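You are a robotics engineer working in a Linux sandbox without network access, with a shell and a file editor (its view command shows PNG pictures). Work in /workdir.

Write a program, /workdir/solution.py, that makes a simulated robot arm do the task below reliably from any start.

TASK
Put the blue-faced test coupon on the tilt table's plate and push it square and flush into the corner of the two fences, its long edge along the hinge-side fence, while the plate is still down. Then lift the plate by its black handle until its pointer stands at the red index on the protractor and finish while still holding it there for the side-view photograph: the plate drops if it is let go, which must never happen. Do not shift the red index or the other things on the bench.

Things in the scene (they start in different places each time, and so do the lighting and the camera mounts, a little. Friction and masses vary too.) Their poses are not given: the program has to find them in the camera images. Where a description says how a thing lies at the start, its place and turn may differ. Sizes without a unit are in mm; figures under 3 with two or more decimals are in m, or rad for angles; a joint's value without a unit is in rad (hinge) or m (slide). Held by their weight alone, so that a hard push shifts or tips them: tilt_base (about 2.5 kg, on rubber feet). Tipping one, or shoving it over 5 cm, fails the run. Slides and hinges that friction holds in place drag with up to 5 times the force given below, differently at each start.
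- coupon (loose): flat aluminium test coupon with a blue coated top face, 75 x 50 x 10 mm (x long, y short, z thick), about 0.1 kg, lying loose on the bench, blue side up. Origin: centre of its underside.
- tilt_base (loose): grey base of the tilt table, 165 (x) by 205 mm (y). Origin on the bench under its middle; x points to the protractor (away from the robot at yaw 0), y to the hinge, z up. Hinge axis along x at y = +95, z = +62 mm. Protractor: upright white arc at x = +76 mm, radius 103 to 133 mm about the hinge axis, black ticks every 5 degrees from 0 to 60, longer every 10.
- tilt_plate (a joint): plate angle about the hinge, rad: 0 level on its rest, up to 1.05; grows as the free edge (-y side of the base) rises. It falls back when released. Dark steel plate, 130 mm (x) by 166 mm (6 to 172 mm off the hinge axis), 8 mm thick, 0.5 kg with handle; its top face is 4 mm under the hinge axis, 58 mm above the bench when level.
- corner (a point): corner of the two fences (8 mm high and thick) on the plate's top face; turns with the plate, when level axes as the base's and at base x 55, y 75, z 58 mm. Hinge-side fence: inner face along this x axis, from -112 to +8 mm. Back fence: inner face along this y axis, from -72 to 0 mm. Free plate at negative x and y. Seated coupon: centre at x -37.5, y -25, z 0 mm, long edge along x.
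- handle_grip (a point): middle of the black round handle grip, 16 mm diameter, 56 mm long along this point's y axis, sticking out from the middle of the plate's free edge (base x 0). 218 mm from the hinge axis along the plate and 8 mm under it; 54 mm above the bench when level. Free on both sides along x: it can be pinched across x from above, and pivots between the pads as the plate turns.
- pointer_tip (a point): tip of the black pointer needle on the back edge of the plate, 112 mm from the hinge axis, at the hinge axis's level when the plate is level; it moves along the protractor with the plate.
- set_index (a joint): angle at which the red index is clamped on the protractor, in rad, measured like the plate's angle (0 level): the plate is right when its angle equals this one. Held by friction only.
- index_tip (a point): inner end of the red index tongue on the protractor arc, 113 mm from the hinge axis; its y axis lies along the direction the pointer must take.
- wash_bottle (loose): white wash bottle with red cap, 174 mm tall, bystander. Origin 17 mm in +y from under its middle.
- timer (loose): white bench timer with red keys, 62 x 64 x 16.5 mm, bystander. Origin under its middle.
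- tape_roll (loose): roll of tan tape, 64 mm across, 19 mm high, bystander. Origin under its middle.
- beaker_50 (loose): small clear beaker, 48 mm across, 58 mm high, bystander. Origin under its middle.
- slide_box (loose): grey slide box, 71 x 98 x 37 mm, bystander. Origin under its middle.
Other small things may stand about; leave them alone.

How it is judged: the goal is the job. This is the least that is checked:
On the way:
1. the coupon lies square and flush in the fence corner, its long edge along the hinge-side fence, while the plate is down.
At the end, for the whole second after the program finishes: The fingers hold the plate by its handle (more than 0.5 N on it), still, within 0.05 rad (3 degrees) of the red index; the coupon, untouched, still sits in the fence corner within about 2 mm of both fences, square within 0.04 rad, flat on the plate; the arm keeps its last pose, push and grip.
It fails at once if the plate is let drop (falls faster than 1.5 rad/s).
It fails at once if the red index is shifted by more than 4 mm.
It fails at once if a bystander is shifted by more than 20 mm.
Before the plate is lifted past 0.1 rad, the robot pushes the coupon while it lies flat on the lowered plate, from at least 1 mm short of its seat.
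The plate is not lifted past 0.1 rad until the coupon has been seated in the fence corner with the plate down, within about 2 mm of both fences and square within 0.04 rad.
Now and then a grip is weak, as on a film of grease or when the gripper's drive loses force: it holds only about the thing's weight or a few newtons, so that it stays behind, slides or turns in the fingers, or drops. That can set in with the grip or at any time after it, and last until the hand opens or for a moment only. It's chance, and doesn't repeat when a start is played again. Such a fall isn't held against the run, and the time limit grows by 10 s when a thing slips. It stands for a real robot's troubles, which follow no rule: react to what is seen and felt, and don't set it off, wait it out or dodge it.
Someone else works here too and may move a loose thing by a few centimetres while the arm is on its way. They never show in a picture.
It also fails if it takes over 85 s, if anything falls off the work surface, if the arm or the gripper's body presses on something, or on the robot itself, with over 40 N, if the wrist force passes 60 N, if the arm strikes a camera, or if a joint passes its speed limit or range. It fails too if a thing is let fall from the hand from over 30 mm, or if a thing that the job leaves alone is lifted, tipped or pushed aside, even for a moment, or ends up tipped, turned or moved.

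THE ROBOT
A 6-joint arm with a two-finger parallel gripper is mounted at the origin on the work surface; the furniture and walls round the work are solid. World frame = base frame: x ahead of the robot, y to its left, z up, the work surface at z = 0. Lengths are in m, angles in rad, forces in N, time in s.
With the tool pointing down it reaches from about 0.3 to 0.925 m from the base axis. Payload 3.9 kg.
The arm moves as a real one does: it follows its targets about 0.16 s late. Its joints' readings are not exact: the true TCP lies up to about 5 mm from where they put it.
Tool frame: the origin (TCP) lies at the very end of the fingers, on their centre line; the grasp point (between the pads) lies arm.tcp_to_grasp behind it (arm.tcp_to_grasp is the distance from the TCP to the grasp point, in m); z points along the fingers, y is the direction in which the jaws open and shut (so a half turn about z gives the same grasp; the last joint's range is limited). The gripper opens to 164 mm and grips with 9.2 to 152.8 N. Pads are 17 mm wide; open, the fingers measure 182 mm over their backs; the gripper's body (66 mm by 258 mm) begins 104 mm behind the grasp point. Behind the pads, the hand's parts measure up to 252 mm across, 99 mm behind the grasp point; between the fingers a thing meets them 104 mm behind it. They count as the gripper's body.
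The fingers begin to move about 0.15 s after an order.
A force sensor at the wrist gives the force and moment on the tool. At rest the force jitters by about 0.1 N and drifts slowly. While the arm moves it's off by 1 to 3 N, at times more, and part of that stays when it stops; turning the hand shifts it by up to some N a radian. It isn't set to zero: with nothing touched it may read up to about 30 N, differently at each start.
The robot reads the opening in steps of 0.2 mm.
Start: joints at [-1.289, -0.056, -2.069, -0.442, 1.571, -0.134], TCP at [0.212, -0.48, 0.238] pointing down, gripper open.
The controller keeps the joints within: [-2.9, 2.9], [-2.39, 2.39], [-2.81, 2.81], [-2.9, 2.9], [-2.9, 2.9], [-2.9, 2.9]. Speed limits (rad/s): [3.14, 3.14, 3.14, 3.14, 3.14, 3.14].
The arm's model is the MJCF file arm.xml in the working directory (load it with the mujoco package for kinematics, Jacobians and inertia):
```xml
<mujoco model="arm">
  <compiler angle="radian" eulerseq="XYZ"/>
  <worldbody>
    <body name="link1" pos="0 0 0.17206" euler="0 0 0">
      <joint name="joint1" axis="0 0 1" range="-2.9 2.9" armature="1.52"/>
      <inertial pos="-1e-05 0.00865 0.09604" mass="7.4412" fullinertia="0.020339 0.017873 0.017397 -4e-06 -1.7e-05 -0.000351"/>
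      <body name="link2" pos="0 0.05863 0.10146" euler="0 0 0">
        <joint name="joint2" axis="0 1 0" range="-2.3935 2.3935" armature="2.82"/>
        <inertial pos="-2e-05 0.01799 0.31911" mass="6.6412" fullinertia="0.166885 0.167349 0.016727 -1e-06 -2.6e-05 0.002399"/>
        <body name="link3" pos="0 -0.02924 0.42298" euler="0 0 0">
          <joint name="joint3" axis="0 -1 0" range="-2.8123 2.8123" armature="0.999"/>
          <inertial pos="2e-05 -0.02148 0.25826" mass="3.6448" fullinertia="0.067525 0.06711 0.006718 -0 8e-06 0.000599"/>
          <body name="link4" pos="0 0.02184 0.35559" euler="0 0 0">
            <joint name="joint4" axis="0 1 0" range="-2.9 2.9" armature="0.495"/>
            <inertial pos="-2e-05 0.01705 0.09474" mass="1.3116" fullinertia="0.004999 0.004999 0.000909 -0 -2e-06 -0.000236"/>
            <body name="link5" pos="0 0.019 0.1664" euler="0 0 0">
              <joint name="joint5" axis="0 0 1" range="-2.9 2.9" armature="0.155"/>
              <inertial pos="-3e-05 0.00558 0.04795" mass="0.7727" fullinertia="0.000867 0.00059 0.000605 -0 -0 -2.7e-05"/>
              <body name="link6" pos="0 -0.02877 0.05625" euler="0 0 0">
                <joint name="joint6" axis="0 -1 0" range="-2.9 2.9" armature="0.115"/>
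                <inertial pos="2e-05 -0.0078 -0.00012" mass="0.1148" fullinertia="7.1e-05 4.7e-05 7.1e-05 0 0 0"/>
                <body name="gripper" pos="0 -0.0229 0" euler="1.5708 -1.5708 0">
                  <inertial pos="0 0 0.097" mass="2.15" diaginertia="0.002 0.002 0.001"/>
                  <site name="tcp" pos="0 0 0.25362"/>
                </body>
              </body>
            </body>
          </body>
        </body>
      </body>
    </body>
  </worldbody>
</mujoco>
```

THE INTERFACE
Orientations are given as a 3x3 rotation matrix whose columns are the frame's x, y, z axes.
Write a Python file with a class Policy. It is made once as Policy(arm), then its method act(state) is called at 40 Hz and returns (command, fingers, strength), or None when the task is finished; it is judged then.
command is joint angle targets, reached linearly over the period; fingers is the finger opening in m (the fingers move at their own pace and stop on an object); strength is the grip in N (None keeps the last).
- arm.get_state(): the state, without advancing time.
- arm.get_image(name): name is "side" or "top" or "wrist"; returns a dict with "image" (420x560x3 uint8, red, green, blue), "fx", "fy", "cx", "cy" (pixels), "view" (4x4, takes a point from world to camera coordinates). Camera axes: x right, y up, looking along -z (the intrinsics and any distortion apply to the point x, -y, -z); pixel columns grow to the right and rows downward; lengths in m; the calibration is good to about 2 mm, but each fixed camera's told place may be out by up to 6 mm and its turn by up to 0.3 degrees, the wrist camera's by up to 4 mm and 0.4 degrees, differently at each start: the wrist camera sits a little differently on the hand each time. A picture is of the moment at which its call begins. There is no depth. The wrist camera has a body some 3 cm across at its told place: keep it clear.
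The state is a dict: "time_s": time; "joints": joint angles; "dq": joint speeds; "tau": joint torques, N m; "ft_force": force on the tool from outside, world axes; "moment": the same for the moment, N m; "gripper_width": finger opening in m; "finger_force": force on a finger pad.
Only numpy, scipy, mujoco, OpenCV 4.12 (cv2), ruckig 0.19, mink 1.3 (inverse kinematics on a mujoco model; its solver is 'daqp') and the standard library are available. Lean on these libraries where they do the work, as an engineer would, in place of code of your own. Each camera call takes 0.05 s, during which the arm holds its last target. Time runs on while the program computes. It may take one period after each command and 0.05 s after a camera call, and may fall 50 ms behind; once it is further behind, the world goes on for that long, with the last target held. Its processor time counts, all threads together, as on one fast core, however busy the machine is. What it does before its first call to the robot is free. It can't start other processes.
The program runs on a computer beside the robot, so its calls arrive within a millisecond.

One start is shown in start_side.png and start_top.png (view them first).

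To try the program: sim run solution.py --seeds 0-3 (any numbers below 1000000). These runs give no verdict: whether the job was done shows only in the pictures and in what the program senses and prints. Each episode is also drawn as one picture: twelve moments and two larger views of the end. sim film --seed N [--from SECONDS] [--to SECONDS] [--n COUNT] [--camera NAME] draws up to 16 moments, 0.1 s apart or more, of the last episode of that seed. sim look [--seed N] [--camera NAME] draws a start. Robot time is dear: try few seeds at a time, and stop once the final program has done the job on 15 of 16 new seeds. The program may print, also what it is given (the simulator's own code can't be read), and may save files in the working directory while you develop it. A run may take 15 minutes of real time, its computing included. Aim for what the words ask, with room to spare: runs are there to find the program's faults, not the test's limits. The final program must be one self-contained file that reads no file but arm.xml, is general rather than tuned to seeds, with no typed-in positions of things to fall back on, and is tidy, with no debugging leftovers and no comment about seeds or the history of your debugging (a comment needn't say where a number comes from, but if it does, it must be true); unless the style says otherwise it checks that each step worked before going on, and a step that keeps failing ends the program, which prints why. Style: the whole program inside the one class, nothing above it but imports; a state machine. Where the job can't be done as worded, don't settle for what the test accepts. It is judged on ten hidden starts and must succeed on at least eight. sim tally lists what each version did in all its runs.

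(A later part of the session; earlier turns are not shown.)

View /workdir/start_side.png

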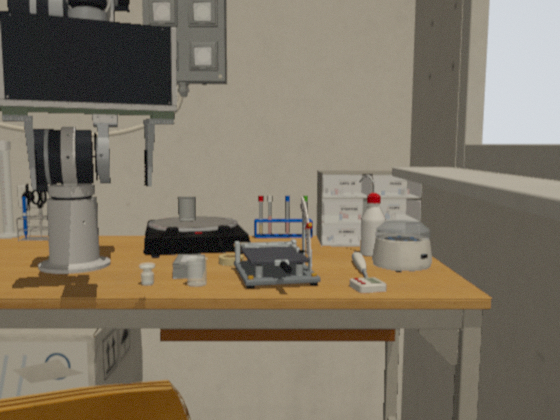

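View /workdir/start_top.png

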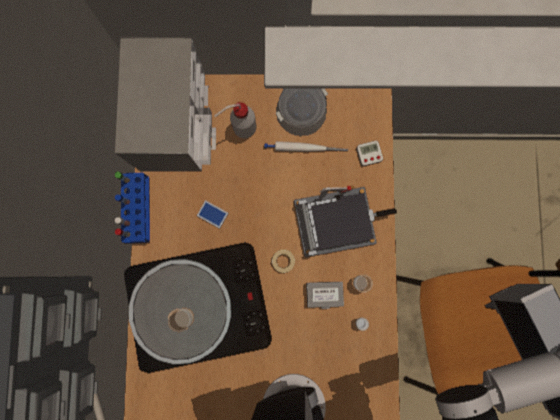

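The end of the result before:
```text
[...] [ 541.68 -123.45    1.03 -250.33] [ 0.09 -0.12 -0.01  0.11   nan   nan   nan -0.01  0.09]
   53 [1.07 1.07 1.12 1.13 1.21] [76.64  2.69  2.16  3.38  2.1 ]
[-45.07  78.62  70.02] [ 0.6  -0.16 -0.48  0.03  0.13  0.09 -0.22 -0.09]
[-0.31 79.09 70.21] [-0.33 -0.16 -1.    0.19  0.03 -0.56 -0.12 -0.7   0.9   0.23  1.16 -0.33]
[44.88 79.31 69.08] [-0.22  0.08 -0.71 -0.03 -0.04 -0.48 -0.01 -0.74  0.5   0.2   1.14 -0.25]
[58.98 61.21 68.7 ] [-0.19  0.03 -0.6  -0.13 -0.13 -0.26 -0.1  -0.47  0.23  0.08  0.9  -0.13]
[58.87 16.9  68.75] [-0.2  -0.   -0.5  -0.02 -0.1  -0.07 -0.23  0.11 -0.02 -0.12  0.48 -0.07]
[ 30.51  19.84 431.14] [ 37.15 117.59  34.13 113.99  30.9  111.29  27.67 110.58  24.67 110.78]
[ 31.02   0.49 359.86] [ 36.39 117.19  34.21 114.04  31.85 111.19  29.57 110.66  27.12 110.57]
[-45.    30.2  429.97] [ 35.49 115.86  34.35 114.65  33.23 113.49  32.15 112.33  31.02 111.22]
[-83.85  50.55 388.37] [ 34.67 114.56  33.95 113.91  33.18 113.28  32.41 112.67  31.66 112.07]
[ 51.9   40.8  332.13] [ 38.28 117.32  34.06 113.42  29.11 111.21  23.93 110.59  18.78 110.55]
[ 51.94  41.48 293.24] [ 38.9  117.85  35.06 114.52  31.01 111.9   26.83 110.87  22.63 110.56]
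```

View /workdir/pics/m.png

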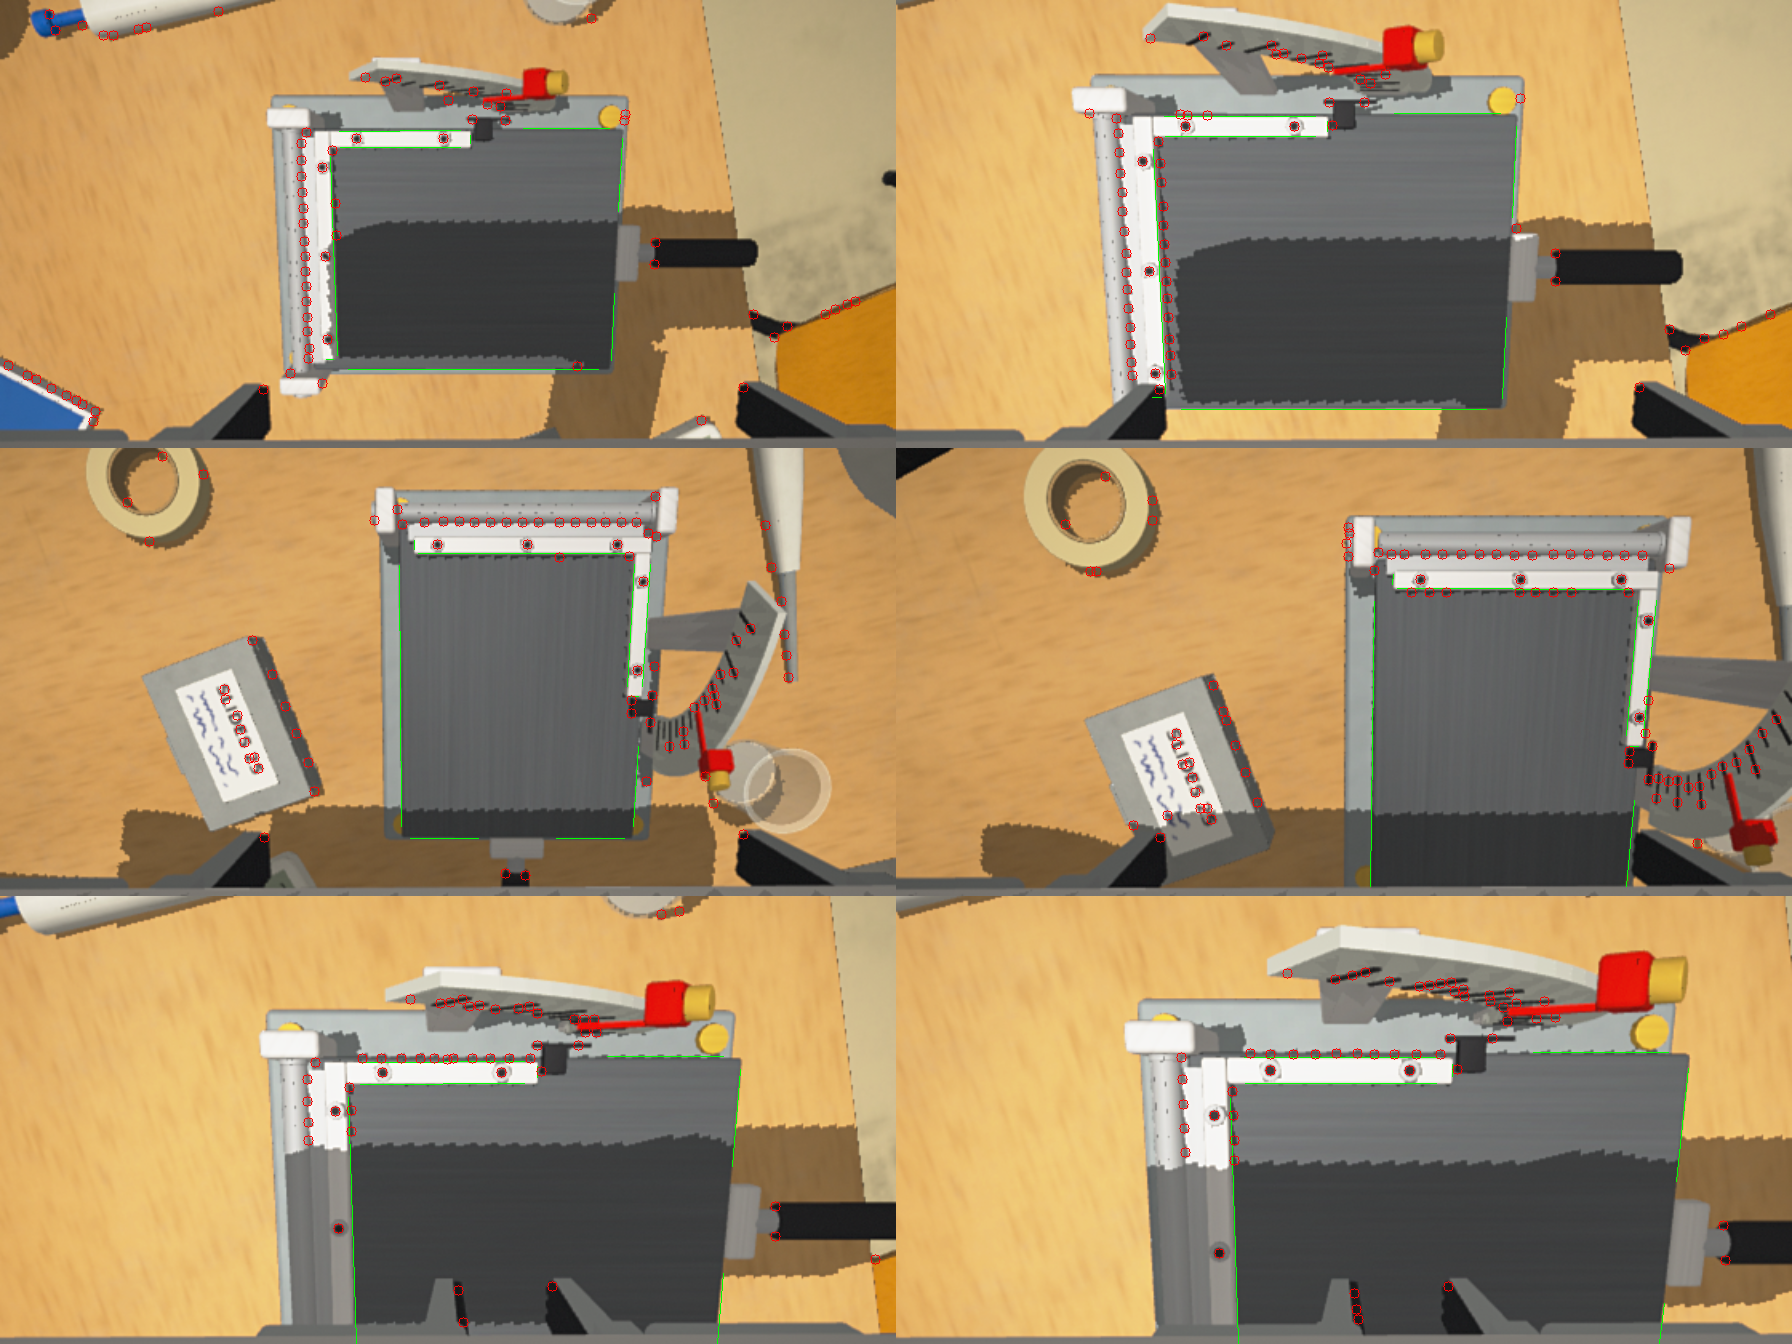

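```bash
cd /workdir; cat > solution.py <<'E'
import itertools

import cv2
import mink
import mujoco
import numpy as np
import ruckig
from scipy.optimize import least_squares
from scipy.spatial.transform import Rotation


class Policy:
    """Seats the coupon in the fence corner, then holds the plate at the red index.

    Each state is a generator that yields once per control period and returns the
    next state's name. A state whose check fails raises Fault and is followed by
    its recovery state. Poses are (x, y, z, yaw); the hand always points down.
    """

    class Fault(Exception):
        """A step did not work."""

    DT = 0.025
    MAX_FAULTS = 4
    RECOVERY = {
        "survey": "survey",
        "find_coupon": "search",
        "search": "search",
        "grasp_coupon": "let_go",
        "place_coupon": "let_go",
        "let_go": "let_go",
        "inspect": "search",
        "push_coupon": "inspect",
        "grasp_handle": "lower_plate",
        "lift_plate": "lower_plate",
        "hold_plate": "lower_plate",
        "lower_plate": "lower_plate",
    }

    # The tilt table, in its base's frame with the plate level.
    PLATE_TOP = 0.058
    HINGE = np.array([0.0, 0.095, 0.062])
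    CORNER = np.array([0.055, 0.075])
    HANDLE = np.array([0.0, -0.123, 0.054])
    HANDLE_WIDTH = 0.016
    TONGUE_X = 0.070
    SCREWS = 1e-3 * np.array(
        [[-45, 79, 69], [0, 79, 69], [45, 79, 69], [59, 61, 69], [59, 17, 69]])
    PLATE_EDGES = 1e-3 * np.array([
        [[-65, -72, 58], [-65, 20, 58]], [[65, -72, 58], [65, -28, 58]],
        [[-60, -77, 58], [-22, -77, 58]], [[22, -77, 58], [60, -77, 58]],
        [[-8, -128, 54], [-8, -100, 54]], [[8, -128, 54], [8, -100, 54]]])

    # The coupon, and the half sizes of the blue field inside its bare rim.
    COUPON = np.array([0.075, 0.050, 0.010])
    BLUE = np.array([0.0335, 0.021])
    SEAT = CORNER - COUPON[:2] / 2
    SET_DOWN_GAP = np.array([0.012, 0.017])
    SEAT_TOLERANCE = 0.0009
    SQUARE_TOLERANCE = 0.015

    # The hand, in the tool frame.
    FINGER_THICKNESS = 0.009
    PAD_WIDTH = 0.017
    BODY_HALF = np.array([0.033, 0.129])
    BODY_START = 0.110
    CAMERA_RADIUS = 0.015
    FREE_ROWS = 250
    COUPON_GRIP = 18.0
    HANDLE_GRIP = 35.0

    # Heights of the fingertips over the bench.
    TRAVEL_Z = 0.26
    SURVEY_Z = 0.17
    CARRY_Z = 0.13

    def __init__(self, arm):
        self.arm = arm
        self.model = mujoco.MjModel.from_xml_path("arm.xml")
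        self.data = mujoco.MjData(self.model)
        self.ik = mink.Configuration(self.model)
        self.ik_task = mink.FrameTask("tcp", "site", 1.0, 1.0)
        self.ik_limits = [mink.ConfigurationLimit(self.model)]

        self.sensed = arm.get_state()
        self.ik.update(self.sensed["joints"])
        self.target = self.hand_pose()
        self.home = np.r_[self.target[:2], self.TRAVEL_Z, self.target[3]]
        self.opening, self.grip = 0.07, self.COUPON_GRIP
        self.held_width = None
        self.weak_periods = 0

        self.camera_shift = np.zeros(3)
        self.camera_in_tool = None
        self.table = self.coupon = self.index = self.grasp = None
        self.bench_tint = None
        self.bench_z = 0.0
        self.plate_z = None
        self.pushes = 0
        self.angle = 0.0
        self.pivot = self.tare = self.level_hand = None
        self.give = np.zeros(2)

        self.faults = dict.fromkeys(self.RECOVERY, 0)
        self.state = "survey"
        self.running = self.survey()

    def act(self, state):
        self.sensed = state
        while self.state != "done":
            try:
                next(self.running)
                return self.ik.q, self.opening, self.grip
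            except StopIteration as result:
                self.enter(result.value)
            except self.Fault as fault:
                self.report(f"{self.state}: {fault}")
                self.faults[self.state] += 1
                if self.faults[self.state] > self.MAX_FAULTS:
                    self.report(f"giving up, {self.state} keeps failing")
                    self.enter("put_down" if self.angle > 0 else "done")
                else:
                    self.enter(self.RECOVERY[self.state])
        return None

    def enter(self, name):
        self.state = name
        if name != "done":
            self.running = getattr(self, name)()

    def report(self, text):
        print(f"{self.sensed['time_s']:5.1f} s  {text}")

    # ------------------------------------------------------------------ states

    def survey(self):
        """Locate the table, calibrate the wrist camera on it and read the index."""
        yield from self.travel(self.home)
        top = self.picture("top")
        self.table = self.spot_table(top)
        self.coupon = self.spot_coupon(top)
        self.camera_shift[:] = 0
        first = self.on_table(-0.04, -0.03, self.SURVEY_Z, np.pi / 2)
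        second = first - [0, 0, 0, np.pi / 2]
        yield from self.travel(first)
        pic = yield from self.look()
        seen_first = self.measure_table(pic)
        self.index = self.read_index(pic, seen_first)
        yield from self.move(second)
        seen_second = self.measure_table((yield from self.look()))

        # The camera's mounting error turns with the hand; the table does not.
        turn_first, turn_second = (self.tool_axes(p[3])[:2, :2] for p in (first, second))
        shift = np.linalg.solve(turn_first - turn_second, (seen_second - seen_first)[:2])
        if np.linalg.norm(shift) > 0.008 or abs(seen_second[3] - seen_first[3]) > 0.015:
            raise self.Fault("the table moved between the two views")
        self.camera_shift[:2] = shift
        self.table = seen_second + np.r_[turn_second @ shift, 0, 0]
        self.report(f"index at {np.degrees(self.index):.1f} deg")
        return "find_coupon"

    def search(self):
        """Clear the top camera's view and find the table and the coupon afresh."""
        yield from self.travel(self.home)
        top = yield from self.look("top")
        self.table = self.spot_table(top)
        self.coupon = self.spot_coupon(top)
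        return "find_coupon"

    def find_coupon(self):
        """Measure the coupon and what stands round it, and choose a grasp."""
        yield from self.travel(self.stereo_pose(-1))
        left = yield from self.look()
        expected = self.coupon
        self.coupon, slope = self.measure_coupon(left)
        if slope < 0.1 and self.can_be_pushed():
            yield from self.travel(self.inspection_pose())
            return "inspect"
        if (np.linalg.norm((self.coupon - expected)[:2]) > 0.02
                or abs(self.coupon[3] - expected[3]) > 0.15):
            yield from self.move(self.stereo_pose(-1))
            left = yield from self.look()
            self.coupon, slope = self.measure_coupon(left)
        yield from self.move(self.beside(self.target, 0, -0.04))
        right = yield from self.look()
        if self.coupon[2] < 0.015 and slope < 0.1:
            self.coupon[2] = self.bench_z
        self.grasp = self.plan_grasp(self.obstacles(left, right))
        return "grasp_coupon"

    def grasp_coupon(self):
        pose, self.opening, clearance = self.grasp
        self.grip = self.COUPON_GRIP
        speed = 0.4 if clearance > 0.008 else 0.03
        yield from self.move(self.at_height(pose, self.TRAVEL_Z))
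        yield from self.move(self.at_height(pose, max(self.CARRY_Z, pose[2] + 0.04)))
        yield from self.move(pose + [0, 0, 0.04, 0], speed)
        self.check_coupon_unmoved((yield from self.look()))
        yield from self.move(pose + [0, 0, 0.008, 0], min(speed, 0.1))
        floor = yield from self.touch([0, 0, -1], 0.016, 0.006)
        if floor is not None:
            yield from self.move(self.at_height(pose, floor[2] + 0.0015))
            if abs(floor[2]) < 0.006:
                self.bench_z = floor[2]
        yield from self.close_on(self.COUPON[1])
        yield from self.move(self.at_height(self.target, self.CARRY_Z))
        return "place_coupon"

    def place_coupon(self):
        """Set the coupon down clear of both fences, coming in beside the protractor."""
        x, y = self.SEAT - self.SET_DOWN_GAP
        x -= self.relative(self.grasp[0], self.coupon)[0]
        start = self.relative(self.table, self.target)
        if start[0] > 0.03 and abs(start[1]) > 0.1:
            yield from self.move(self.on_table(x, np.sign(start[1]) * 0.13, self.CARRY_Z))
        yield from self.move(self.inspection_pose())
        self.table = self.measure_table((yield from self.look()))
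        yield from self.move(self.on_table(x, y, self.bench_z + self.PLATE_TOP + 0.03))
        yield from self.move(self.at_height(self.target, self.target[2] - 0.022), 0.1)
        if (yield from self.touch([0, 0, -1], 0.016, 0.005)) is None:
            raise self.Fault("the coupon did not meet the plate")
        self.coupon = self.on_table(*(self.SEAT - self.SET_DOWN_GAP), self.PLATE_TOP)
        yield from self.release(self.COUPON[1] + 0.007)
        self.pushes = 0
        return "inspect"

    def let_go(self):
        """After a bad grasp or a slip: put down anything still held and start over."""
        self.held_width = None
        width = self.sensed["gripper_width"]
        where = self.hand_pose()
        if self.opening == 0 and width > 0.005:
            local = self.relative(self.table, where)
            over_table = abs(local[0]) < 0.13 and abs(local[1]) < 0.15
            floor = self.bench_z + (0.08 if over_table else 0.012)
            yield from self.move(self.at_height(where, min(where[2], floor)), 0.2)
            if where[2] > self.grasp[0][2] + 0.008 or over_table:
                yield from self.touch([0, 0, -1], floor + 0.005, 0.008)
            yield from self.release(width + 0.012)
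        if self.target[2] > self.grasp[0][2] + 0.05:
            self.coupon[:2] = where[:2]
        yield from self.move(self.at_height(self.target, self.TRAVEL_Z))
        self.opening = 0.07
        return "find_coupon"

    def inspect(self):
        """Measure the coupon against the fences in one picture."""
        yield from self.move(self.at_height(self.target, max(self.target[2], 0.085)))
        yield from self.move(self.inspection_pose())
        pic = yield from self.look()
        self.table = self.measure_table(pic)
        self.coupon, slope = self.measure_coupon(pic)
        if slope > 0.1 or not self.can_be_pushed():
            raise self.Fault("the coupon does not lie flat and free on the plate")
        self.coupon, _ = self.measure_coupon(pic, self.table[2] + self.PLATE_TOP)
        local = self.relative(self.table, self.coupon)
        gap = self.SEAT - local[:2]
        self.report(f"coupon {1e3 * gap[0]:.1f} mm from the back fence, {1e3 * gap[1]:.1f} mm"
                    f" from the hinge-side fence, {local[3]:.3f} rad off square")
        if abs(gap).max() < self.SEAT_TOLERANCE and abs(local[3]) < self.SQUARE_TOLERANCE:
            return "grasp_handle"
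        return "push_coupon"

    def push_coupon(self):
        """Push the coupon to the hinge-side fence, then along it to the back fence."""
        self.pushes += 1
        if self.pushes > 2:
            self.pushes = 2
            self.faults["push_coupon"] += 1
            if self.faults["push_coupon"] > self.MAX_FAULTS:
                raise self.Fault("the coupon will not seat")
        x, y, _, skew = self.relative(self.table, self.coupon)
        half_x, half_y = self.coupon_extent(skew)
        if self.SEAT[1] - y > 0.0005 or abs(skew) > 0.008:
            self.opening = 0.0
            reach = self.FINGER_THICKNESS
            yield from self.push([x, y - half_y - reach - 0.004],
                                 [x, self.CORNER[1] - self.COUPON[1] - reach])
        if self.SEAT[0] - x > 0.0005:
            self.opening = 0.014
            reach = self.PAD_WIDTH / 2
            yield from self.push([x - half_x - reach - 0.006, self.SEAT[1]],
                                 [self.CORNER[0] - self.COUPON[0] - reach, self.SEAT[1]])
        self.opening = 0.045
        return "inspect"

    def grasp_handle(self):
        self.opening, self.grip = 0.045, self.HANDLE_GRIP
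        self.level_hand = None
        yield from self.move(self.handle_pose() + [0, 0, 0.075, 0])
        yield from self.move(self.handle_pose() + [0, 0, 0.032, 0])
        self.table, _ = self.measure_plate((yield from self.look()))
        yield from self.move(self.handle_pose(), 0.1)
        yield from self.settle()
        self.tare = yield from self.mean_force()
        self.level_hand, self.give = self.target.copy(), np.zeros(2)
        self.pivot = self.level_hand[:3] + self.axes(self.table[3]) @ (self.HINGE - self.HANDLE)
        yield from self.close_on(self.HANDLE_WIDTH, self.follow_handle)
        return "lift_plate"

    def lift_plate(self):
        yield from self.swing(self.index)
        return "hold_plate"

    def hold_plate(self):
        """Check by eye that the plate has come with the hand and stands still."""
        _, first = self.measure_plate((yield from self.look()), self.angle)
        yield from self.wait(0.5)
        _, second = self.measure_plate((yield from self.look()), self.angle)
        if abs(second - self.index) > 0.02 or abs(second - first) > 0.005:
            raise self.Fault(f"the handle has slipped, plate at {np.degrees(second):.1f} deg")
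        yield
        self.report(f"holding the plate at {np.degrees(second):.1f} deg,"
                    f" index at {np.degrees(self.index):.1f} deg")
        return "done"

    def lower_plate(self):
        """Bring the plate back to its rest, let go of it and check the coupon again."""
        yield from self.put_down()
        yield from self.release(0.045)
        yield from self.move(self.at_height(self.target, max(self.target[2], self.CARRY_Z)))
        return "inspect"

    def put_down(self):
        self.held_width = None
        if self.angle > 0 and self.sensed["gripper_width"] > 0.004:
            yield from self.swing(0.0)
        self.angle = 0.0
        return "done"

    # ------------------------------------------------------------------ motion

    def hand_pose(self):
        self.data.qpos[:] = self.sensed["joints"]
        mujoco.mj_kinematics(self.model, self.data)
        site = self.data.site("tcp")
        return np.r_[site.xpos, np.arctan2(site.xmat[3], site.xmat[0])]

    def command(self, pose):
        self.target = np.array(pose, float)
        self.ik_task.set_target(mink.SE3.from_rotation_and_translation(
            mink.SO3.from_matrix(self.tool_axes(pose[3])), self.target[:3]))
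        for _ in range(2):
            step = mink.solve_ik(self.ik, [self.ik_task], 1.0, "daqp", 1e-6, limits=self.ik_limits)
            self.ik.integrate_inplace(step, 1.0)

    def profile(self, start, goal, speed, acceleration):
        """Samples of a jerk-limited straight move, one per period."""
        request = ruckig.InputParameter(len(start))
        request.current_position, request.target_position = list(start), list(goal)
        request.max_velocity, request.max_acceleration = speed, acceleration
        request.max_jerk = [7 * a for a in acceleration]
        request.synchronization = ruckig.Synchronization.Phase
        path = ruckig.Trajectory(len(start))
        ruckig.Ruckig(len(start)).calculate(request, path)
        for k in range(int(np.ceil(path.duration / self.DT))):
            yield path.at_time(min((k + 1) * self.DT, path.duration))[0]

    def tick(self):
        """Let one period pass, watching the grip on whatever is held."""
        yield
        if self.held_width is None:
            return
        if self.sensed["gripper_width"] < self.held_width - 0.004:
            raise self.Fault("it slipped out of the fingers")
        weak = self.sensed["finger_force"] < 0.3 * self.grip
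        self.weak_periods = self.weak_periods + 1 if weak else 0
        if self.weak_periods > 3:
            raise self.Fault("the grip has gone weak")

    def wait(self, seconds):
        for _ in range(round(seconds / self.DT)):
            yield from self.tick()

    def settle(self):
        for _ in range(24):
            yield from self.tick()
            error = abs(self.hand_pose() - self.target)
            if error[:3].max() < 0.0005 and error[3] < 0.003:
                return

    def mean_force(self):
        samples = []
        for _ in range(4):
            yield from self.tick()
            samples.append(self.sensed["ft_force"])
        return np.mean(samples, axis=0)

    def move(self, goal, speed=0.45):
        """Straight move that backs off if the hand runs into something."""
        force, trail = self.sensed["ft_force"], [self.hand_pose()]
        for pose in self.profile(self.target, goal, [speed] * 3 + [1.5], [1.2] * 3 + [4.0]):
            self.command(pose)
            yield from self.tick()
            trail.append(self.hand_pose())
            if np.linalg.norm(self.sensed["ft_force"] - force) > 20:
                self.command(trail[max(0, len(trail) - 4)])
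                yield from self.wait(0.3)
                raise self.Fault("unexpected contact")
            force = 0.95 * force + 0.05 * self.sensed["ft_force"]

    def travel(self, goal):
        """Go up, across above everything on the bench, and down."""
        if np.allclose(self.target[[0, 1, 3]], goal[[0, 1, 3]]):
            yield from self.move(goal)
            return
        yield from self.move(self.at_height(self.target, self.TRAVEL_Z))
        yield from self.move(self.at_height(goal, self.TRAVEL_Z))
        yield from self.move(goal)

    def touch(self, direction, distance, speed, threshold=2.5):
        """Creep until resisted; returns the pose of the contact, or None."""
        yield from self.settle()
        tare = yield from self.mean_force()
        step = np.r_[direction, 0] * speed * self.DT
        for _ in range(int(distance / speed / self.DT)):
            self.command(self.target + step)
            yield from self.tick()
            if np.dot(tare - self.sensed["ft_force"], direction) > threshold:
                depth = np.dot((self.target - self.hand_pose())[:3], direction)
                contact = self.target - depth * np.r_[direction, 0]
                self.command(contact - 0.0003 * np.r_[direction, 0])
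                yield from self.wait(0.1)
                return contact
        return None

    def close_on(self, width, each_period=lambda: None):
        self.opening = 0.0
        steady = 0
        for _ in range(120):
            before = self.sensed["gripper_width"]
            each_period()
            yield
            now = self.sensed["gripper_width"]
            steady = steady + 1 if abs(now - before) < 0.0003 else 0
            if steady >= (6 if now < width + 0.004 else 16):
                break
        if abs(now - width) > 0.004:
            raise self.Fault(f"the fingers closed to {1e3 * now:.0f} mm, not {1e3 * width:.0f}")
        self.held_width, self.weak_periods = now, 0
        yield from self.wait(0.1)

    def release(self, opening):
        self.held_width, self.opening = None, opening
        for _ in range(40):
            yield
            if self.sensed["gripper_width"] > opening - 0.002:
                return

    def push(self, start, seated):
        """One stroke over the plate, from start until the coupon meets a fence."""
        above = (self.plate_z or self.bench_z + self.PLATE_TOP) + 0.018
        yield from self.move(self.on_table(*start, above))
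        for _ in range(40):
            if abs(self.sensed["gripper_width"] - self.opening) < 0.002:
                break
            yield
        if self.plate_z is None:
            yield from self.move(self.on_table(*start, above - 0.015), 0.1)
            floor = yield from self.touch([0, 0, -1], 0.008, 0.004)
            if floor is None:
                raise self.Fault("the fingers did not meet the plate")
            self.plate_z = floor[2]
        begin, end = (self.on_table(*point, self.plate_z + 0.003) for point in (start, seated))
        direction = (end - begin) / np.linalg.norm(end - begin)
        yield from self.move(begin, 0.1)
        yield from self.move(end - 0.003 * direction, 0.035)
        contact = yield from self.touch(direction[:3], 0.011, 0.004, 4.0)
        yield from self.move(self.target - 0.003 * direction)
        yield from self.move(self.at_height(self.target, self.plate_z + 0.018))
        if contact is None:
            raise self.Fault("the push met no fence")

    def follow_handle(self):
        """Put the hand on the handle's arc, yielding to sideways and radial force."""
        axes = self.axes(self.table[3])
        spoke = Rotation.from_rotvec(-self.angle * axes[:, 0]).apply(
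            self.level_hand[:3] - self.pivot)
        free = np.array([axes[:, 0], spoke / np.linalg.norm(spoke)])
        force = free @ (self.sensed["ft_force"] - self.tare)
        self.give += 0.0003 * self.DT * (force - np.clip(force, -2.5, 2.5))
        self.give = np.clip(self.give, -0.008, 0.008)
        self.command(np.r_[self.pivot + spoke + self.give @ free, self.level_hand[3]])

    def swing(self, goal):
        """Turn the plate by its handle; on the way down, stop when it rests."""
        lowering = goal < self.angle
        stages = [(goal, 0.3)]
        if lowering:
            stages = [(min(self.angle, 0.1), 0.5), (goal, 0.06)]
        for end, speed in stages:
            for (self.angle,) in self.profile([self.angle], [end], [speed], [1.0]):
                self.follow_handle()
                yield from self.tick()
                force = self.sensed["ft_force"] - self.tare
                if lowering and self.angle < 0.1 and force[2] > 5:
                    return
                if not lowering and np.linalg.norm(force) > 25:
                    raise self.Fault("the plate is stuck")

    # ---------------------------------------------------------------- geometry

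    @staticmethod
    def axes(yaw):
        c, s = np.cos(yaw), np.sin(yaw)
        return np.array([[c, -s, 0], [s, c, 0], [0, 0, 1]])

    def tool_axes(self, yaw):
        return self.axes(yaw) * [1, -1, -1]

    @staticmethod
    def at_height(pose, z):
        return np.r_[pose[:2], z, pose[3]]

    @staticmethod
    def half_turn(angle):
        return (angle + np.pi / 2) % np.pi - np.pi / 2

    def beside(self, pose, x, y):
        return pose + np.r_[self.axes(pose[3]) @ [x, y, 0], 0]

    def on_table(self, x, y, z, yaw=0.0):
        return self.at_height(self.beside(self.table, x, y), z) + [0, 0, 0, yaw]

    def relative(self, frame, pose):
        return np.r_[(pose - frame)[:3] @ self.axes(frame[3]), self.half_turn(pose[3] - frame[3])]

    def to_world(self, pose, points):
        return points @ self.axes(pose[3]).T + pose[:3]

    def inspection_pose(self):
        return self.on_table(-0.025, 0.025, self.CARRY_Z)

    def stereo_pose(self, side):
        """Puts the wrist camera over the coupon, a little to one side."""
        return self.at_height(self.beside(self.coupon, -0.05, -0.02 - 0.02 * side), self.TRAVEL_Z)

    def handle_pose(self):
        plate = self.plate_z or self.bench_z + self.PLATE_TOP
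        z = plate + self.HANDLE[2] - self.PLATE_TOP - self.arm.tcp_to_grasp - 0.002
        return self.on_table(*self.HANDLE[:2], z, np.pi / 2)

    def coupon_extent(self, skew):
        return abs(self.axes(skew)[:2, :2]) @ self.COUPON[:2] / 2

    def can_be_pushed(self):
        local = self.relative(self.table, self.coupon)
        inside = local[:2] + self.coupon_extent(local[3]) < self.CORNER + 0.003
        return (inside.all() and (local[:2] > [-0.04, -0.045]).all()
                and abs(local[2] - self.PLATE_TOP) < 0.012 and abs(local[3]) < 0.5)

    def plan_grasp(self, obstacles):
        """A grasp across the coupon's width: (pose, opening, clearance).

        Near something tall the hand stands off centre, and the closing fingers
        draw the coupon in.
        """
        best_score, best = -np.inf, None
        heading = np.arctan2(self.coupon[1], self.coupon[0])
        for turn in (0, np.pi, -np.pi):
            frame = self.coupon + [0, 0, 0, turn]
            if abs(frame[3] - heading) > 2.6:
                continue
            points = (obstacles - frame[:3]) @ self.axes(frame[3])

            def room(centre, half, bottom):
                outside = abs(points[points[:, 2] > bottom, :2] - centre) - half
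                distance = (np.linalg.norm(np.maximum(outside, 0), axis=1)
                            + np.minimum(outside.max(axis=1), 0))
                return np.sort(np.r_[distance, [1.0] * 4])[3]

            for x, y in itertools.product((0, -0.012, 0.012), np.arange(-8, 9) * 0.005):
                opening = self.COUPON[1] + 2 * abs(y) + 0.022
                fingers = [self.PAD_WIDTH / 2, opening / 2 + self.FINGER_THICKNESS]
                camera = self.camera_in_tool * [1, -1, -1]
                clearance = min(
                    room([x, y], self.BODY_HALF, self.BODY_START - 0.015),
                    room([x, y], fingers, 0.03),
                    room(camera[:2] + [x, y], self.CAMERA_RADIUS, camera[2] - 0.03))
                score = min(clearance, 0.016) - 0.3 * abs(x) - 0.1 * abs(y) - 0.001 * abs(turn)
                if score > best_score:
                    best_score, best = score, (self.beside(frame, x, y), opening, clearance)
        if best[2] < -0.005:
            raise self.Fault("there is no room for the hand round the coupon")
        return best

    # -------------------------------------------------------------- perception

    def picture(self, name):
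        pic = dict(self.arm.get_image(name))
        pose = np.linalg.inv(pic["view"])
        pic["axes"], pic["origin"] = pose[:3, :3], pose[:3, 3]
        if name == "wrist":
            hand = self.hand_pose()
            tool = self.tool_axes(hand[3])
            pic["origin"] = pic["origin"] + tool @ self.camera_shift
            self.camera_in_tool = (pic["origin"] - hand[:3]) @ tool
        return pic

    def look(self, name="wrist"):
        yield from self.settle()
        return self.picture(name)

    @staticmethod
    def project(pic, points):
        x, y, z = ((points - pic["origin"]) @ pic["axes"]).T
        return np.c_[pic["cx"] - pic["fx"] * x / z, pic["cy"] + pic["fy"] * y / z]

    @staticmethod
    def rays(pic, pixels):
        return np.c_[(pixels[:, 0] - pic["cx"]) / pic["fx"],
                     (pic["cy"] - pixels[:, 1]) / pic["fy"], -np.ones(len(pixels))] @ pic["axes"].T

    def on_level(self, pic, pixels, z):
        rays = self.rays(pic, pixels)
        return pic["origin"] + rays * (z - pic["origin"][2]) / rays[:, 2:]

    def spot_table(self, top):
        """Rough pose from a plan view: bright fences, a dark plate and a black handle."""
        cell = 0.003
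        x, y = np.meshgrid(np.arange(0.25, 0.9, cell), np.arange(-0.45, 0.45, cell))
        pixels = self.project(top, np.c_[x.ravel(), y.ravel(), np.full(x.size, self.PLATE_TOP)])
        plan = cv2.remap(top["image"], pixels.reshape(*x.shape, 2).astype(np.float32), None,
                         cv2.INTER_LINEAR)
        plan = np.sqrt(plan.max(axis=2).astype(np.float32))
        grid = np.stack(np.meshgrid(*[np.arange(-55, 56) * cell * 1e3] * 2), axis=-1)
        best_score, best = 0.0, None
        for yaw in np.arange(-0.8, 0.81, 0.05):
            u, v = np.moveaxis(grid @ self.axes(yaw)[:2, :2], -1, 0)

            def box(u0, u1, v0, v1):
                inside = ((u > u0) & (u < u1) & (v > v0) & (v < v1)).astype(np.float32)
                return inside / inside.sum()

            plate, handle = box(-60, 50, -72, 70), box(-7, 7, -150, -97)
            contrasts = [box(-57, 63, 75, 83) - box(-57, 52, 63, 72),
                         box(55, 63, 3, 83) - box(44, 52, 3, 72),
                         box(-22, -10, -150, -100) - handle,
                         box(10, 22, -150, -100) - handle,
                         box(-16, 16, -88, -78) - plate]
            score = np.prod([np.maximum(cv2.filter2D(plan, -1, k), 0) for k in contrasts], axis=0)
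            peak = np.unravel_index(score.argmax(), score.shape)
            if score[peak] > best_score:
                best_score, best = score[peak], np.array([x[peak], y[peak], 0.0, yaw])
        if best is None:
            raise self.Fault("the tilt table is not in the top picture")
        return best

    def blue_patches(self, pic):
        """Outlines of the blue regions, in pixels."""
        red, green, blue = cv2.split(cv2.blur(pic["image"], (2, 2)).astype(np.float32))
        mask = (blue > 1.45 * red + 6) & (blue > 1.15 * green)
        outlines, _ = cv2.findContours(mask.astype(np.uint8), cv2.RETR_EXTERNAL,
                                       cv2.CHAIN_APPROX_NONE)
        return [o[:, 0] - 0.5 for o in outlines if cv2.contourArea(o) > 80]

    def spot_coupon(self, pic):
        """Rough pose of the blue patch that best matches the coupon's face."""
        best_misfit, best = 0.35, None
        for outline, z in itertools.product(self.blue_patches(pic), (0.0, self.PLATE_TOP)):
            flat = self.on_level(pic, outline, z + self.COUPON[2])[:, :2].astype(np.float32)
            centre, size, angle = cv2.minAreaRect(flat)
            misfit = (abs(np.sort(size)[::-1] / (2 * self.BLUE) - 1).sum()
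                      + 1 - cv2.contourArea(flat) / max(np.prod(size), 1e-6))
            if misfit < best_misfit:
                yaw = np.radians(angle if size[0] > size[1] else angle + 90)
                best_misfit, best = misfit, np.r_[centre, z, self.half_turn(yaw)]
        if best is None:
            raise self.Fault("the coupon's blue face is not in view")
        return best

    def fit_edges(self, pic, channel, segments, place, guess, spread, reaches):
        """Fit a model's straight edges to the picture.

        place(parameters, points) puts model points in the world; spread is how far
        each parameter may be from the guess. Returns the parameters and the share
        of the edges in view that agree with them.
        """
        counts = [int(np.linalg.norm(b - a) / 0.002) for a, b in segments]
        points = np.vstack([np.linspace(a, b, n) for (a, b), n in zip(segments, counts)])
        ahead = points + 0.01 * np.repeat(segments[:, 1] - segments[:, 0], counts, axis=0)
        image, fit = channel.astype(np.float32), np.array(guess, float)
        for reach in reaches:
            pixels = self.project(pic, place(fit, points))
            along = self.project(pic, place(fit, ahead)) - pixels
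            normals = along[:, ::-1] * [1, -1] / np.linalg.norm(along, axis=1, keepdims=True)
            offsets = np.arange(-reach - 1, reach + 1.01, 0.125)
            scan = (pixels[:, None] + offsets[:, None] * normals[:, None]).astype(np.float32)
            values = cv2.remap(image, scan, None, cv2.INTER_CUBIC).reshape(*scan.shape[:2], -1)
            steps = np.linalg.norm(values[:, 16:] - values[:, :-16], axis=2)
            in_view = ((pixels > reach + 2)
                       & (pixels < [image.shape[1] - reach - 2, self.FREE_ROWS])).all(axis=1)
            used = in_view & (steps.max(axis=1) > 10)
            if used.sum() < 12:
                return fit, 0.0
            found = pixels + offsets[steps.argmax(axis=1) + 8, None] * normals

            def misses(p):
                return ((self.project(pic, place(p, points)) - found) * normals)[used].sum(axis=1)

            fit = least_squares(lambda p: np.r_[misses(p), 0.5 * (p - guess) / spread], fit,
                                loss="cauchy", f_scale=reach / 4, x_scale=spread, max_nfev=12).x
        return fit, (abs(misses(fit)) < 0.8).sum() / in_view.sum()

    def fit_coupon(self, pic, guess, spread):
        """Fit (x, y, z, yaw, roll, pitch) of the coupon to its blue field."""
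        corners = np.c_[np.array([[1, 1], [-1, 1], [-1, -1], [1, -1]]) * self.BLUE,
                        np.full(4, self.COUPON[2])]
        sides = np.roll(corners, -1, axis=0) - corners
        segments = np.stack([corners + 0.06 * sides, corners + 0.94 * sides], axis=1)

        def place(p, points):
            return Rotation.from_euler("ZYX", p[[3, 5, 4]]).apply(points) + p[:3]

        red_over_blue = pic["image"][..., 0] - 0.4 * pic["image"][..., 2]
        return self.fit_edges(pic, red_over_blue, segments, place, np.r_[guess, 0, 0],
                              np.array(spread), (5, 3, 1.5))

    def measure_coupon(self, pic, floor=None):
        """Pose of the coupon and how far it slopes; floor is its height if known."""
        guess = self.spot_coupon(pic)
        spread = [0.02, 0.02, 0.05, 0.2, 0.15, 0.15]
        if floor is not None:
            guess, spread = self.at_height(self.coupon, floor), [0.02, 0.02, 1e-5, 0.2, 1e-4, 1e-4]
        fit, agreement = self.fit_coupon(pic, guess, spread)
        if agreement < 0.6:
            raise self.Fault("the coupon's outline is unclear")
        return fit[:4], np.hypot(*fit[4:])

    def check_coupon_unmoved(self, pic):
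        fit, agreement = self.fit_coupon(pic, self.coupon, [0.01, 0.01, 0.01, 0.1, 0.05, 0.05])
        if agreement < 0.6 or np.linalg.norm((fit[:4] - self.coupon)[:2]) > 0.005:
            raise self.Fault("the coupon has moved")

    def measure_table(self, pic):
        """Pose of the level table from the dark sockets of its five fence screws."""
        shade = cv2.GaussianBlur(np.log(pic["image"].max(axis=2) + np.float32(10)), (0, 0), 0.7)
        ring = cv2.circle(np.zeros((7, 7), np.uint8), (3, 3), 3, 1)
        depth = cv2.erode(shade, ring) - shade
        peaks = (depth == cv2.dilate(depth, np.ones((5, 5)))) & (depth > 0.2)
        spots = []
        for row, column in np.argwhere(peaks[3:self.FREE_ROWS, 3:-3]) + 3:
            patch = shade[row - 3:row + 4, column - 3:column + 4]
            m = cv2.moments(np.maximum(shade[row, column] + 0.9 * depth[row, column] - patch, 0))
            spots.append([column - 3 + m["m10"] / m["m00"], row - 3 + m["m01"] / m["m00"]])
        if len(spots) < 4:
            raise self.Fault("the fence screws are not in view")
        spots = np.array(spots)

        # Any two spots taken for two screws give a pose; keep the one that finds most.
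        flat = self.on_level(pic, spots, self.SCREWS[0, 2])[:, :2] @ [1, 1j]
        screws = self.SCREWS[:, :2] @ [1, 1j]
        best_cost, match = np.inf, None
        for a, b in ((1, 4), (0, 3), (2, 4)):
            turns = (flat[:, None] - flat) / (screws[a] - screws[b])
            likely = (abs(abs(turns) - 1) < 0.04) & (abs(np.angle(turns) - self.table[3]) < 0.4)
            for i, j in np.argwhere(likely):
                errors = abs((flat[i] + turns[i, j] * (screws - screws[a]))[:, None] - flat)
                cost = np.minimum(errors.min(axis=1), 0.002).sum()
                if cost < best_cost:
                    best_cost, match = cost, (errors.argmin(axis=1), errors.min(axis=1) < 0.002)
        if match is None or match[1].sum() < 4:
            raise self.Fault("the fence screws are not in view")
        pixels, model = spots[match[0][match[1]]], self.SCREWS[match[1]]
        return least_squares(
            lambda p: (self.project(pic, self.to_world(p, model)) - pixels).ravel(), self.table).x

    def measure_plate(self, pic, angle=None):
        """Table pose and plate angle from the plate's outline; level if no angle is given."""
        def place(p, points):
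            raised = Rotation.from_rotvec([-p[4], 0, 0]).apply(points - self.HINGE) + self.HINGE
            return self.to_world(p, raised)

        spread = [0.003, 0.003, 0.003, 0.005, 1e-5] if angle is None else [
            0.003, 0.003, 1e-5, 0.005, 0.1]
        fit, agreement = self.fit_edges(
            pic, pic["image"], self.PLATE_EDGES, place, np.r_[self.table, angle or 0.0],
            np.array(spread), (5, 3, 1.5))
        if agreement < 0.45:
            raise self.Fault("the plate is not where it should be")
        return fit[:4], fit[4]

    def read_index(self, pic, table):
        """Angle of the red tongue about the hinge, in the plane in which it slides."""
        red, green, blue = cv2.split(pic["image"].astype(np.float32))
        pixels = np.argwhere((red > 2.2 * np.maximum(green, blue)) & (red > 40))[:, ::-1]
        axes = self.axes(table[3])
        origin, rays = (pic["origin"] - table[:3]) @ axes, self.rays(pic, pixels) @ axes
        _, y, z = (origin + rays * (self.TONGUE_X - origin[0]) / rays[:, :1] - self.HINGE).T
        radius, angle = np.hypot(y, z), np.arctan2(z, -y)
        tongue = (radius > 0.111) & (radius < 0.128) & (angle > 0.05) & (angle < 1.1)
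        if tongue.sum() < 12 or np.ptp(np.percentile(angle[tongue], [25, 75])) > 0.07:
            raise self.Fault("the red index cannot be read")
        return np.median(angle[tongue])

    def obstacles(self, left, right):
        """Points on things near the coupon: a stereo pair's, and the protractor's."""
        margin = 96
        pair = [cv2.copyMakeBorder(pic["image"][:self.FREE_ROWS - 20], 0, 0, margin, 0,
                                   cv2.BORDER_REPLICATE) for pic in (left, right)]
        matcher = cv2.StereoSGBM_create(minDisparity=16, numDisparities=80, blockSize=5,
                                        P1=600, P2=2400, disp12MaxDiff=1, uniquenessRatio=15,
                                        speckleWindowSize=150, speckleRange=1)
        disparity = matcher.compute(*pair)[:, margin:] / 16.0

        # The hand's moving shadow gives false matches, so the bare bench is left out.
        image = pair[0][:, margin:].astype(np.float32) + 1
        tint = image / image.sum(axis=2, keepdims=True)
        if self.bench_tint is None:
            self.bench_tint = np.median(tint[60:, 180:380], axis=(0, 1))
        valid = (disparity > 20) & (np.linalg.norm(tint - self.bench_tint, axis=2) > 0.06)
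        pixels = 3 * np.argwhere(valid[::3, ::3])[:, ::-1]
        depth = (left["fx"] * np.linalg.norm(left["origin"] - right["origin"])
                 / disparity[pixels[:, 1], pixels[:, 0]])
        seen = left["origin"] + self.rays(left, pixels) * depth[:, None]
        seen = seen[(seen[:, 2] > 0.025) & (np.linalg.norm((seen - self.coupon[:3])[:, :2], axis=1) < 0.2)]

        arc = [[x, -r * np.cos(a), r * np.sin(a)] for x in (0.068, 0.084)
               for a in np.linspace(0, 1.1, 40)
               for r in (0.133, 0.155 if abs(a - self.index) < 0.08 else 0.103)]
        return np.vstack([seen, self.to_world(self.table, self.HINGE + arc)])
E
cat > dev/tail.py <<'E'


import pickle as _pk, time as _tm
_Base = Policy
class Policy(_Base):
    def __init__(s, arm):
        s.rec=[]; s.log=[]; s.tag=None
        super().__init__(arm)
    def picture(s,name):
        p=super().picture(name)
        if s.tag is None: s.tag='%06d'%(int(p['image'].astype(np.int64).sum())%1000000); print('tag',s.tag)
        s.rec.append(dict(p,name=name,state=s.state,t=s.sensed['time_s'],table=None if s.table is None else s.table.copy(),coupon=None if s.coupon is None else s.coupon.copy(),angle=s.angle,index=s.index,target=s.target.copy(),cit=s.camera_in_tool)); return p
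    def enter(s,n):
        if n not in ('done',): print('   %.1f -> %s'%(s.sensed['time_s'],n))
        super().enter(n)
    def plan_grasp(s,o):
        b=super().plan_grasp(o); print('   grasp',s.relative(s.coupon,b[0]).round(3),b[0].round(3),round(b[1],3),round(b[2],3),len(o),'shift',s.camera_shift.round(4)); return b
    def touch(s,d,*a):
        p0=s.target.copy(); r=yield from super().touch(d,*a); print('   touch',np.round(d,1),None if r is None else (round(float(np.linalg.norm(r-p0)),4),round(float(r[2]),4))); return r
    def fit_edges(s,*a):
        r=super().fit_edges(*a); print('   fit',s.state,r[0].round(4),round(r[1],2)); return r
    def act(s,st):
        try: r=super().act(st)
        except Exception:
            import traceback; print(traceback.format_exc()); r=None
        s.log.append(np.r_[st['time_s'],s.target,s.hand_pose(),st['ft_force'],st['gripper_width'],st['finger_force'],s.angle,s.give])
        if r is None or (st['time_s']>83 and len(s.log)%20==0):
            if r is None: s.picture('side')
            _pk.dump((s.rec,np.array(s.log)),open('data/r%s.pkl'%s.tag,'wb'))
        return r
E
cat > dev/go.sh <<'E'
cd /workdir; cat solution.py dev/tail.py > dev/traced.py; sim run dev/traced.py --seeds $1
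E
sh dev/go.sh 0
```

```text
seed 0: ran (39.75 s, 0.47 s of it while the program computed)
  peaks (forces smoothed over 0.04 s; joint_speed as a share of its limit): {'wrist_N': 16.97, 'joint_speed': 0.55}
  printed:
    tag 606769
      6.1 s  index at 34.1 deg
       6.1 -> find_coupon
       fit find_coupon [ 0.5078  0.1837 -0.0034  0.784  -0.0146  0.0246] 1.0
       grasp [0. 0. 0. 0.] [0.508 0.184 0.    0.784] 0.072 0.044 1710 shift [ 0.0028 -0.0021  0.    ]
       9.2 -> grasp_coupon
       fit grasp_coupon [ 0.5062  0.1827  0.0025  0.7893  0.01   -0.0069] 1.0
       touch [ 0  0 -1] (0.0052, 0.0028)
       15.4 -> place_coupon
       touch [ 0  0 -1] (0.0065, 0.0623)
       20.2 -> inspect
       fit inspect [ 0.5578 -0.0907  0.0601 -0.2517 -0.0028  0.0056] 1.0
       fit inspect [ 0.5581 -0.0907  0.062  -0.2513  0.     -0.    ] 1.0
     21.4 s  coupon 12.7 mm from the back fence, 17.3 mm from the hinge-side fence, -0.000 rad off square
       21.4 -> push_coupon
       touch [ 0  0 -1] (0.0026, 0.0612)
       touch [0.2 1.  0. ] (0.003, 0.0642)
       touch [ 1.  -0.2  0. ] (0.0023, 0.0642)
       30.0 -> inspect
       fit inspect [ 5.744e-01 -7.700e-02  6.040e-02 -2.517e-01  6.900e-03 -1.000e-04] 1.0
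       fit inspect [ 0.5745 -0.077   0.0618 -0.2516 -0.     -0.    ] 1.0
     31.1 s  coupon 0.2 mm from the back fence, 0.1 mm from the hinge-side fence, -0.001 rad off square
       31.1 -> grasp_handle
       fit grasp_handle [ 0.5466 -0.1244  0.0023 -0.2507  0.    ] 0.74
       35.2 -> lift_plate
       37.7 -> hold_plate
       fit hold_plate [ 0.5462 -0.1258  0.0023 -0.2485  0.5972] 0.89
       fit hold_plate [ 0.5462 -0.1258  0.0023 -0.2476  0.5991] 0.89
     38.4 s  holding the plate at 34.3 deg, index at 34.1 deg
seed 0 drawn, picture: /workdir/pics/film_3_0.png
1 run
```

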